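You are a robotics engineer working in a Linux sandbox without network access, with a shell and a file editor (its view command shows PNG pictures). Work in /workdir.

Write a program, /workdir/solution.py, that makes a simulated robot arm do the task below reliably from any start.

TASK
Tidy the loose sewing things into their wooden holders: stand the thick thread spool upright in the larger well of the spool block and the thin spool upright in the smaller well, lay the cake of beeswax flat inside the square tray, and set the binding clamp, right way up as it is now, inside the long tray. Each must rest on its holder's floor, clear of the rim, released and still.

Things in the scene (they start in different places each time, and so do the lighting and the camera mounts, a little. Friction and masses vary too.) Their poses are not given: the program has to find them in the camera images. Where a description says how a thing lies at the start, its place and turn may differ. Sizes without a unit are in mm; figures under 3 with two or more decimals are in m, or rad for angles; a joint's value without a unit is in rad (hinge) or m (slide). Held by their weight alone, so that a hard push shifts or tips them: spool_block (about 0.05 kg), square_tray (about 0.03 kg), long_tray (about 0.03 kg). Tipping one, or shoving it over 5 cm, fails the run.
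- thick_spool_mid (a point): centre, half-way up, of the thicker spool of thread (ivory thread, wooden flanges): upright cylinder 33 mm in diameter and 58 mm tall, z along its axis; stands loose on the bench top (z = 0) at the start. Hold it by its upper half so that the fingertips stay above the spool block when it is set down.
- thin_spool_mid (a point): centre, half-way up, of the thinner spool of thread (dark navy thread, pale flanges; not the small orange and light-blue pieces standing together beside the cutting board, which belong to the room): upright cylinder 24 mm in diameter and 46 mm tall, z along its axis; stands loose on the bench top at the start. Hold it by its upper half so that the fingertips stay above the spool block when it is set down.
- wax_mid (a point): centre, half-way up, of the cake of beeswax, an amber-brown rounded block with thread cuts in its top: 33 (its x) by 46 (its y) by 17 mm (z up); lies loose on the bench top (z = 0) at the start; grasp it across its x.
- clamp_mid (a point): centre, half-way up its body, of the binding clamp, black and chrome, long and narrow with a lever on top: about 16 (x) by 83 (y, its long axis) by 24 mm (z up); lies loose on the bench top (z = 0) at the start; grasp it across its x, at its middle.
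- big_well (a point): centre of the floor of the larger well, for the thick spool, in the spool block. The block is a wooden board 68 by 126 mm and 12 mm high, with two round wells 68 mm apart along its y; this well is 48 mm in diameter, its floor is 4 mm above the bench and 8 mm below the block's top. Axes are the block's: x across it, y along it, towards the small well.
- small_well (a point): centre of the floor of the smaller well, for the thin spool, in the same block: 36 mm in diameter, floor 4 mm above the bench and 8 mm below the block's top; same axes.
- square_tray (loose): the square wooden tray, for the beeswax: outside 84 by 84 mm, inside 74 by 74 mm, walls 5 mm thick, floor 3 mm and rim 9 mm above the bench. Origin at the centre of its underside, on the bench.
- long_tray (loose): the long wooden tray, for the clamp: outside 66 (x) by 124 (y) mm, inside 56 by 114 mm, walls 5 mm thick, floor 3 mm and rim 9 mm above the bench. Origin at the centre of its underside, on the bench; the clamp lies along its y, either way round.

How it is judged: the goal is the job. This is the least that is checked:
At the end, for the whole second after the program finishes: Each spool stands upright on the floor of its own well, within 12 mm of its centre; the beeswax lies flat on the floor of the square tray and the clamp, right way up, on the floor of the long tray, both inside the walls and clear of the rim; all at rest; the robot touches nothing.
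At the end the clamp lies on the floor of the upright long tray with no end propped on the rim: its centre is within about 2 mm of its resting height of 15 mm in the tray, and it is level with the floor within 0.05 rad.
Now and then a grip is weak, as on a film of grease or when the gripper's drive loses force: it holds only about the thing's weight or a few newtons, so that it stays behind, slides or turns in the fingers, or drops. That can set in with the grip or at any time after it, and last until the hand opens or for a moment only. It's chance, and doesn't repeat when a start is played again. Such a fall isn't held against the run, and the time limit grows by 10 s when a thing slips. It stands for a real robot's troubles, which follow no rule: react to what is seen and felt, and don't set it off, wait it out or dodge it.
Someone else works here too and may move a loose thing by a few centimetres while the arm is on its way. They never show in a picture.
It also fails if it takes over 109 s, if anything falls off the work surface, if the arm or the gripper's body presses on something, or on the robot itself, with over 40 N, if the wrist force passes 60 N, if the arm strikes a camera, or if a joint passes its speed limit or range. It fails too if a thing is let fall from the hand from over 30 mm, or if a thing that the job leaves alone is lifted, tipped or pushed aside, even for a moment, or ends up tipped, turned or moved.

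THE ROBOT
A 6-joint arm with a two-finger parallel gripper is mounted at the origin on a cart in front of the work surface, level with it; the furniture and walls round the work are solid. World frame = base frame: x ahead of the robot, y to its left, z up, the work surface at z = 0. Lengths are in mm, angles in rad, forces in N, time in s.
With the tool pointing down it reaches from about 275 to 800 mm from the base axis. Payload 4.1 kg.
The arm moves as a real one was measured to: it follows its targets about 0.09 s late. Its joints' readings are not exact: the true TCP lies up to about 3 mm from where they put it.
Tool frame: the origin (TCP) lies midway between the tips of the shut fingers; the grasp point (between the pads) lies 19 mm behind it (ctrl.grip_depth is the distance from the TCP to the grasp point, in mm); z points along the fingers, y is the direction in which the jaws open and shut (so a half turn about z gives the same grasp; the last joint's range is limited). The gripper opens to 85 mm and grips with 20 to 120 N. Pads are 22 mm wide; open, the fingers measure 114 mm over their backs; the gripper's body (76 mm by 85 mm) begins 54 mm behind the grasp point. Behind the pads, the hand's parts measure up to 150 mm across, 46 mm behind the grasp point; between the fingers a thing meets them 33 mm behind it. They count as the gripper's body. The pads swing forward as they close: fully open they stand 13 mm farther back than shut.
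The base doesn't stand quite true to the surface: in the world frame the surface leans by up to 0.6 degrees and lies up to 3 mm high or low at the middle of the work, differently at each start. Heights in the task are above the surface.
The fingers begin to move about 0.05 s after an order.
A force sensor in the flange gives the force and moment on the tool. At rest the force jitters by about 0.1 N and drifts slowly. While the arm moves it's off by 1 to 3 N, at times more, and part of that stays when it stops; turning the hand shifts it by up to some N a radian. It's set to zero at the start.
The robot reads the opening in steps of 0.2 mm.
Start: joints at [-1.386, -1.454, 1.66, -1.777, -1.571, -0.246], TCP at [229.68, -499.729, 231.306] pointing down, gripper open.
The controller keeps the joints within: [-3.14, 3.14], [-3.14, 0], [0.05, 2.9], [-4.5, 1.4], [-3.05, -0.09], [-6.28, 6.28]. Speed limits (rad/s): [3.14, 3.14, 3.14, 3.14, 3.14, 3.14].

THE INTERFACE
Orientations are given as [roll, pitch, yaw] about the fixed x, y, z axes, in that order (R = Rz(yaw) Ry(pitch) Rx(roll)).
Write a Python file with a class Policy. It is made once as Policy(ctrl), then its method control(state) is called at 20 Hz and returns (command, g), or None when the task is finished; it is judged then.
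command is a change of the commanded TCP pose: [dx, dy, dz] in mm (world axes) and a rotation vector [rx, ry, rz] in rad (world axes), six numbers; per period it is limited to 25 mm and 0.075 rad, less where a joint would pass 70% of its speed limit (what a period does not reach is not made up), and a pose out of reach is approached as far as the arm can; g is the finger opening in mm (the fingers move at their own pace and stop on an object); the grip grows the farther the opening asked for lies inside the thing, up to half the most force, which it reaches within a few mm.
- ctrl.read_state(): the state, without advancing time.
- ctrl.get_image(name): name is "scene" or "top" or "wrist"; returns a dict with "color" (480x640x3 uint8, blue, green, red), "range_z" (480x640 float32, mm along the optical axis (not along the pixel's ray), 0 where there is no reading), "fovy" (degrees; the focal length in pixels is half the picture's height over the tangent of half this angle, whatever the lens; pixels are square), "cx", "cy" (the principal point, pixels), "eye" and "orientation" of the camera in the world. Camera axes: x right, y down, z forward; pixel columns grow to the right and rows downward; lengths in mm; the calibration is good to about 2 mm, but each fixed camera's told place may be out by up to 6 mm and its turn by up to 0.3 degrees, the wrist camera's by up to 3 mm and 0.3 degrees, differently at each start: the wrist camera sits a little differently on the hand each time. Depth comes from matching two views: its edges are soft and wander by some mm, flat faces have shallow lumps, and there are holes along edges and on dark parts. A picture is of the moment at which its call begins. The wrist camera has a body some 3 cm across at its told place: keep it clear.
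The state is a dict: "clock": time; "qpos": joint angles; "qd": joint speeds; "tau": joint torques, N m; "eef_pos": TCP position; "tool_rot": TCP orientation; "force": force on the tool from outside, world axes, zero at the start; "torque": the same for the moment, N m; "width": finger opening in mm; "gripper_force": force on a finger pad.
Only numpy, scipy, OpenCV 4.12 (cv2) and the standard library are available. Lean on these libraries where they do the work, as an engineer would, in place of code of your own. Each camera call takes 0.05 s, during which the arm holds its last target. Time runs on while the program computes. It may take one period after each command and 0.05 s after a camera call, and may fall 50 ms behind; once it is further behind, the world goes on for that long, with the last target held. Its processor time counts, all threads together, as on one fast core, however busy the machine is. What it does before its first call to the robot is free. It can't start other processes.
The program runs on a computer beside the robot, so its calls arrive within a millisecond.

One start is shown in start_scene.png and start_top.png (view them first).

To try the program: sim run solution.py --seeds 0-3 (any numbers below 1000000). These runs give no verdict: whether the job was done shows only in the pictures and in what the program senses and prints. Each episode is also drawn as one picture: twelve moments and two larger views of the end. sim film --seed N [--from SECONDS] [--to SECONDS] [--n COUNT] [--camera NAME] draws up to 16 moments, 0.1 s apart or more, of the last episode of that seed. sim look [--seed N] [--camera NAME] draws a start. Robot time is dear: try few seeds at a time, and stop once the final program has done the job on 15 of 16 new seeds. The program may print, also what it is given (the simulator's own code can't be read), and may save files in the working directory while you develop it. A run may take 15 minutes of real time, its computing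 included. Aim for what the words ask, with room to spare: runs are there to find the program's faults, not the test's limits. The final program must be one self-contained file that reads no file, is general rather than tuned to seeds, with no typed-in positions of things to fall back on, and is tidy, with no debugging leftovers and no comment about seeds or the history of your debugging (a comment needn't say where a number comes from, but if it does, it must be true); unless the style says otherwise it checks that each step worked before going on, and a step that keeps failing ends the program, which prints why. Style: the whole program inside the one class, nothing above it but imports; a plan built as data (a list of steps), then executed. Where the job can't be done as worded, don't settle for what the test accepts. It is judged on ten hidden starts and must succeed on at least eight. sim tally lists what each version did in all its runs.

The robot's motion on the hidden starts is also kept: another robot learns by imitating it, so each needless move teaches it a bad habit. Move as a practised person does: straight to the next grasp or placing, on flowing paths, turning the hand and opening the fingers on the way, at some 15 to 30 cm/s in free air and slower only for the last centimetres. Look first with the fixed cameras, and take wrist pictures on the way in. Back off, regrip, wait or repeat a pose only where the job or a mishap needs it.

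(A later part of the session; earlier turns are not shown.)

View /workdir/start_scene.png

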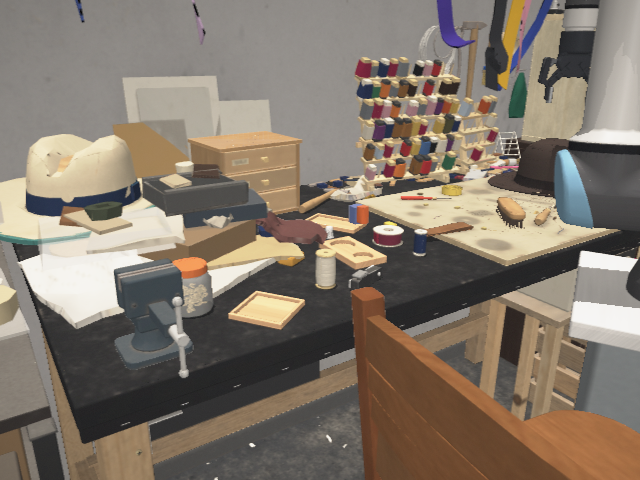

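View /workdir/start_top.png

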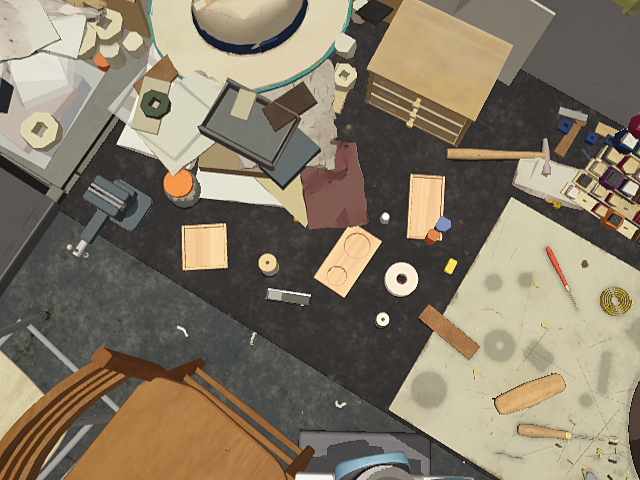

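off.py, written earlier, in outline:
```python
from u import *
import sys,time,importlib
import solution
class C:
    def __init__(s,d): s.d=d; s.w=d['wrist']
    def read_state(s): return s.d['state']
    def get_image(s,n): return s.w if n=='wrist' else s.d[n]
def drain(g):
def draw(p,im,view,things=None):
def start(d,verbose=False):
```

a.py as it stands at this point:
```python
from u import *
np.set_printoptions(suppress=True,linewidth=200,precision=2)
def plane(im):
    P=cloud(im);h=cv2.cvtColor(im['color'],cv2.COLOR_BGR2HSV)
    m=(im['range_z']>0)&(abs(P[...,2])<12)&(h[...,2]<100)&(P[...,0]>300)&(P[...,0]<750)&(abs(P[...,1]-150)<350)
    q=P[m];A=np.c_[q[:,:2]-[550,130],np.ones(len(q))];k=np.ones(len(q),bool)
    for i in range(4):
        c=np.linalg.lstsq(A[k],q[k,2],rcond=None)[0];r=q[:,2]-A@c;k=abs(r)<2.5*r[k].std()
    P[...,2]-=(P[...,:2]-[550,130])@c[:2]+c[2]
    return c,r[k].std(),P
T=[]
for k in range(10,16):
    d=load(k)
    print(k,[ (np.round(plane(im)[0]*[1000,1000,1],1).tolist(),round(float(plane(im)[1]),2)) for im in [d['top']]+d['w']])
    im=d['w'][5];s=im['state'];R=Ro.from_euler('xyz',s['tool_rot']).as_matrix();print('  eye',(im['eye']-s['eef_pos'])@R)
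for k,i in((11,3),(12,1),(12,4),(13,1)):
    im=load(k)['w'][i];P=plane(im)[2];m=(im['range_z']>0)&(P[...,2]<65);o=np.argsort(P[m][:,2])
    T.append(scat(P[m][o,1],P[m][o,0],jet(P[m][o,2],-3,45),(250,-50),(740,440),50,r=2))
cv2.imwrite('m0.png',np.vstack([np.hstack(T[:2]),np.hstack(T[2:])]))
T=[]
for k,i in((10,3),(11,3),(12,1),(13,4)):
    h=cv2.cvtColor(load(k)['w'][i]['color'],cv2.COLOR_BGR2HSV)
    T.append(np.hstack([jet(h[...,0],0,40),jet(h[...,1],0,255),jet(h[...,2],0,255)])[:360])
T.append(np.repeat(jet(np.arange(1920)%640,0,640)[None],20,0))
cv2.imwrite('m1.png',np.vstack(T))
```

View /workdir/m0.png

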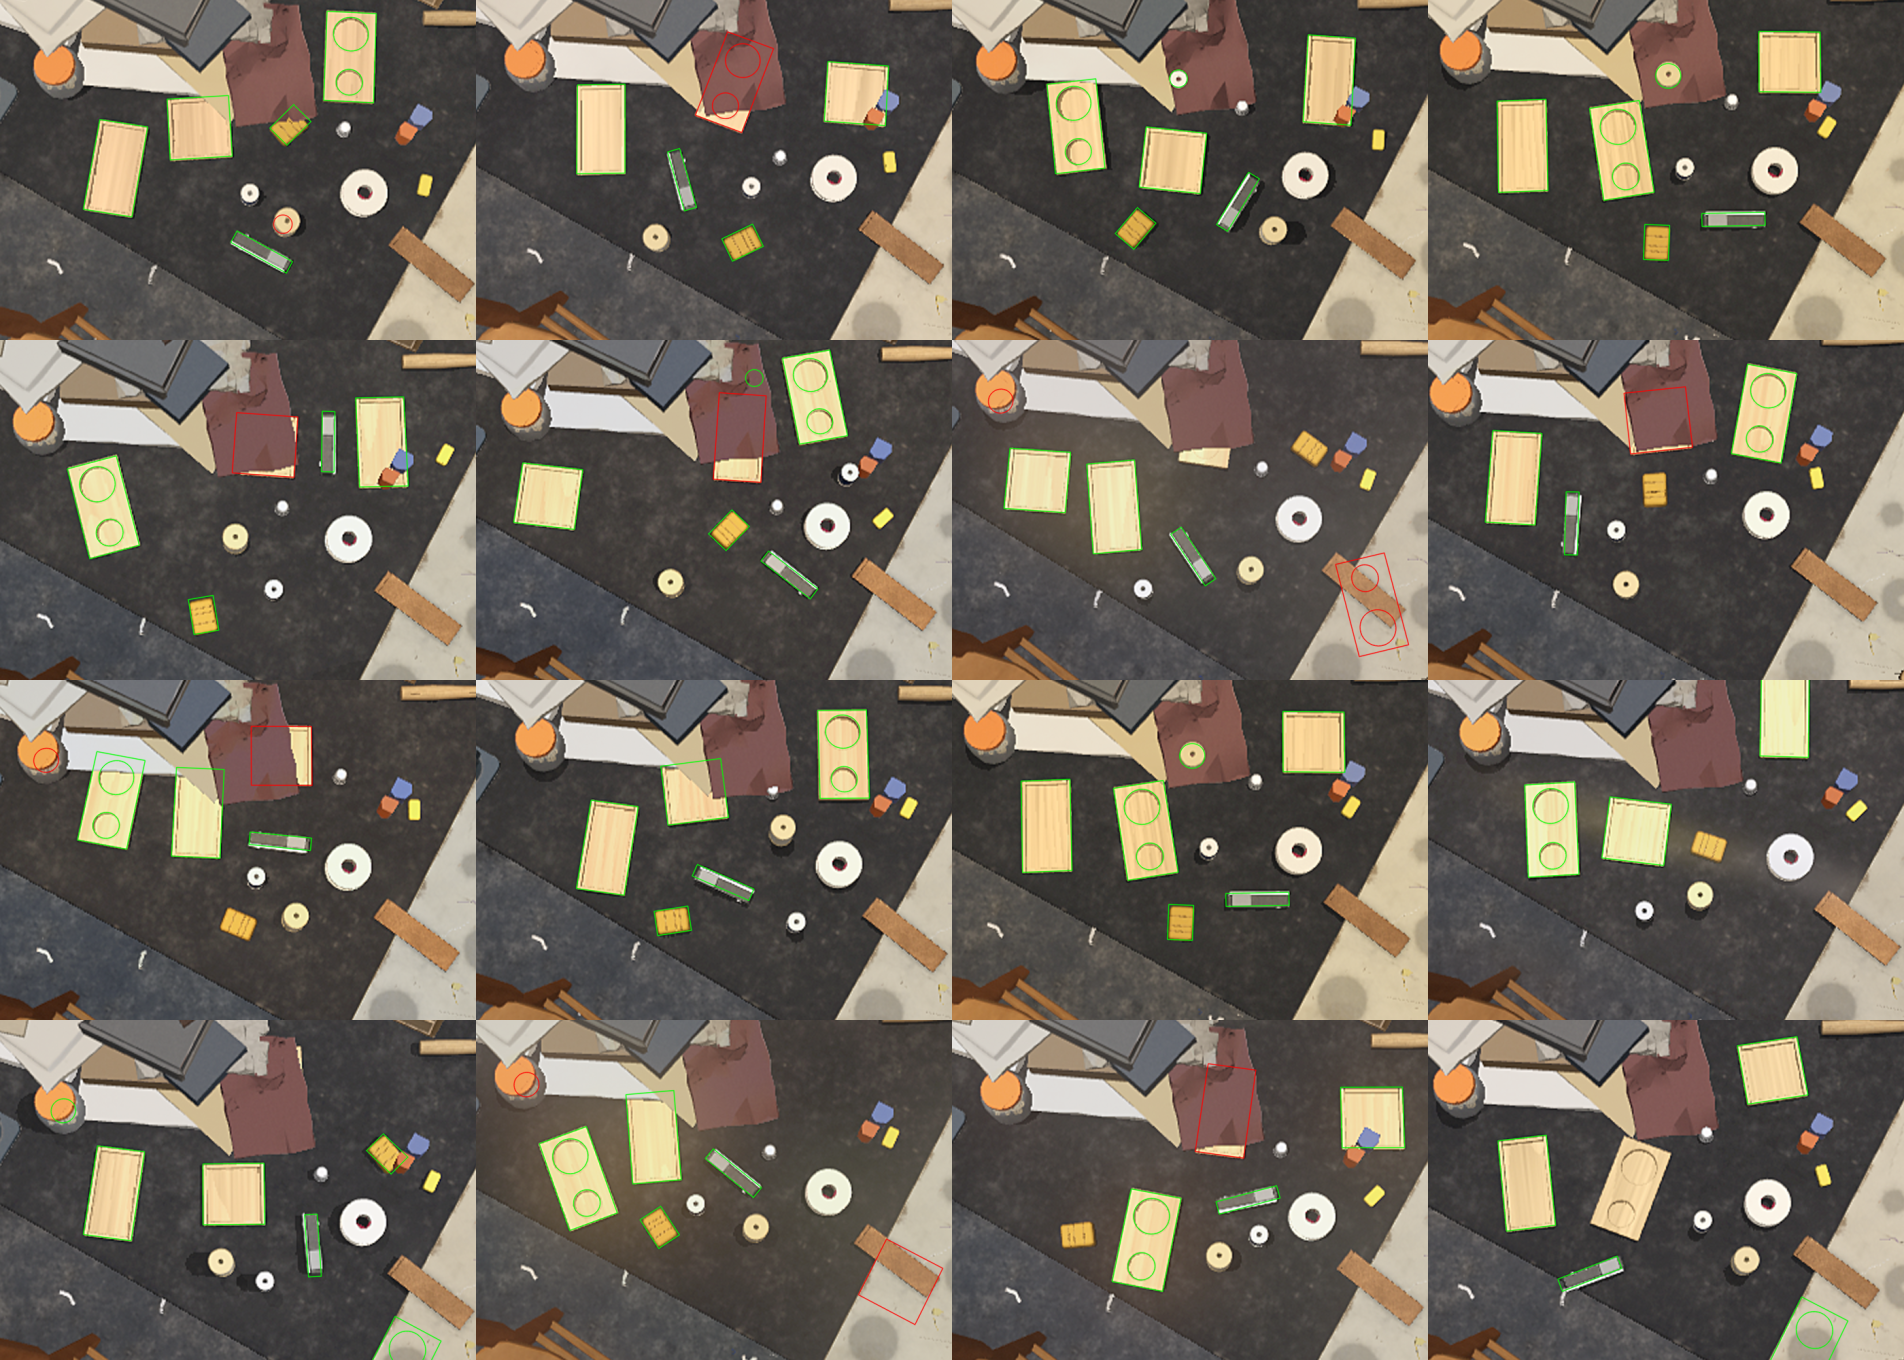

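```bash
cd /workdir; cat > a.py <<'E'
from off import *
d=load(7);c,p=start(d)
for name,xy in (('thin',(482,174)),('thick',(410,162)),('wax',(538,122))):
    u,v=proj(d['top'],[*xy,40 if name!='wax' else 17]).astype(int)
    print(name);print(p.top.height[v,u-13:u+14].round());print(cloud(d['top'])[v,u-13:u+14,2].round());print(p.top.hsv[v,u-13:u+14].T)
for k in (6,8,11,14):
    d=load(k);h=cv2.cvtColor(d['top']['color'],cv2.COLOR_BGR2HSV)[150:360,200:460];m=(h[...,0]>14)&(h[...,0]<27)&(h[...,2]>120)
    print(k,np.histogram(h[...,1][m],np.arange(40,250,10))[0])
d=load(7);c,p=start(d,True)
E
OPENBLAS_NUM_THREADS=1 python3 a.py
```

```text
thin
[-1. -1.  0.  1.  2.  6. 16. 28. 37. 38. 39. 39. 37. 36. 36. 38. 39. 39. 31. 27. 14.  3.  2. -0. -1. -1. -1.]
[ 4.  7. -0.  4.  7. 11. 19. 27. 41. 40. 45. 41. 35. 33. 37. 40. 48. 44. 42. 30. 17.  8.  2.  1.  2.  4.  2.]
[[ 20  23  12   0   8  15  30  30  30  30  30  26  18  17  16  28  30  28  30   0   0 165   0  10   9   5  15]
 [ 21  16  21  18  18  18  15   8  10  12  11  16  60  47  42  16  11  13  13   0  29   9   9  13  28  24  24]
 [ 74  65  60  58  57  57  67 253 255 249 252 219  85  87  79 201 254 249 254 255  35  54  58  59  64  64  63]]
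thick
[ 5.  6. 13. 26. 40. 55. 59. 60. 60. 59. 56. 54. 51. 47. 48. 51. 53. 57. 57. 57. 57. 50. 37. 21.  7.  3.  2.]
[ 8. 12. 16. 29. 44. 53. 57. 61. 62. 56. 57. 48. 38. 32. 33. 47. 52. 60. 60. 60. 59. 51. 38. 23. 12.  4.  3.]
[[165 150 135  19  20  23  21  21  21  21  21  21  17 170  18  20  21  21  21  21  21  21  21  17  15   6  10]
 [  9   9  19  65  80  70  76  76  76  75  75  82  91  22 112  96  74  75  76  76  75  76  83  57   9  21  13]
 [ 54  54  53  43 201 255 249 246 246 247 251 236  81  35  82 180 255 248 246 247 247 255 255  81  56  61  58]]
wax
[-0. -1. -1. -0.  1.  3.  4.  8. 10. 12. 13. 14. 14. 14. 15. 15. 17. 17. 17. 16. 15. 12.  8.  4.  2.  1.  0.]
[-1.  4.  3. -1.  5.  7.  4. 15. 17. 22. 16. 15. 16. 23. 23. 18. 23. 19. 20. 20. 18. 16.  9.  7.  5.  2.  1.]
[[  0 175   0 150   0  19  20  21  21  21  21  21  21  21  21  21  20  20  21  21  20  20  17 120 174  15   0]
 [ 26  26  17   9  32 196 173 162 163 166 162 163 163 164 164 167 160 161 166 161 166 183 159  29  21  17  27]
 [ 59  60  61  54  56 148 225 237 236 236 236 238 239 238 238 238 237 234 234 238 232 208  72  52  61  61  65]]
6 [ 134  226 2324 2157  354  204   85   80   28    4   43  259   97   34    0    0    0    0    0    0]
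8 [ 257  493 1435 2009  684  324  113   91   92  112  103   11  236   82   48   45    7    0    0    0]
11 [  93   66  360 2285  588  182   93  108  164   34  132  207   82   12    0    1    0    0    0    0]
14 [ 154   66 1121 2316 1709  586  146   98  126    5    3   86  249   47   30    0    0    0    0    0]
     thick spool [408.9 161.8   0. ] sc -117 doubt 4.5 shown 0.60 abs 0.40 False False
     thick spool [632.8 482.2   0. ] sc 4 doubt 2.0 shown 0.14 abs 0.02 False False
     thin spool [652.  369.8   0. ] sc 27 doubt 6.3 shown 0.33 abs 0.01 False False
     thin spool [480.  173.5   0. ] sc -671 doubt 8.2 shown 0.18 abs 0.82 False False
     thin spool [634.  488.5   0. ] sc -11 doubt 12.8 shown 0.00 abs 0.00 False False
     thin spool [ 293.  -213.2    0. ] sc -11 doubt 4.5 shown 0.06 abs 0.00 False False
     wax [538.9 119.5   0. ] sc -124 doubt 7.5 shown 0.61 abs 0.39 False False
     clamp [500.2 -38.5   0.3] sc -711 doubt 44.8 shown 0.62 abs 0.38 False False
     clamp [493.3 233.1   0. ] sc 831 doubt 2.0 shown 0.88 abs 0.12 True True
     clamp [742.9 470.8   1.3] sc 559 doubt 2.8 shown 0.66 abs 0.01 False False
     clamp [ 312.8 -230.3    1.9] sc 213 doubt 3.8 shown 0.49 abs 0.06 True True
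     clamp [587.2 -90.3   2.4] sc -614 doubt 17.8 shown 0.20 abs 0.26 False False
     block [641.1 -27.    3. ] sc 12114 doubt 0.0 shown 0.98 abs 0.02 True True
     block [558.  311.2   3.1] sc 5236 doubt 99.0 shown 0.93 abs 0.07 True False
     block [ 388.9 -128.5    0.3] sc 2273 doubt 10.0 shown 0.24 abs 0.00 True False
     block [820.7 -88.4   1.1] sc 257 doubt 103.4 shown 0.05 abs 0.01 False False
     block [610.7  99.6   2.2] sc -3754 doubt 101.0 shown 0.09 abs 0.25 False False
     square tray [661.1 -37.4   1.4] sc 2249 doubt 0.0 shown 0.82 abs 0.17 True True
     square tray [542.3 313.4   1.3] sc 4442 doubt 12.0 shown 0.78 abs 0.22 False False
     square tray [ 807.4 -118.1    1. ] sc -1045 doubt 3.8 shown 0.05 abs 0.09 False False
     square tray [604.3 115.2   0.6] sc -3971 doubt 5.8 shown 0.09 abs 0.31 False False
     square tray [634.5 117.    0.1] sc 264 doubt 53.3 shown 0.05 abs 0.00 True False
     long tray [643.1 -27.4   3. ] sc 7524 doubt 0.0 shown 1.00 abs 0.00 True True
     long tray [558.3 311.4   3.1] sc 10702 doubt 0.0 shown 0.97 abs 0.03 True True
     long tray [817.4 -94.1   1.1] sc 134 doubt 2.0 shown 0.04 abs 0.01 False False
     long tray [614.3 107.2   1.9] sc -2936 doubt 9.4 shown 0.06 abs 0.20 False False
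     long tray [652.5 169.    0.9] sc 205 doubt 94.5 shown 0.03 abs 0.00 True False
```

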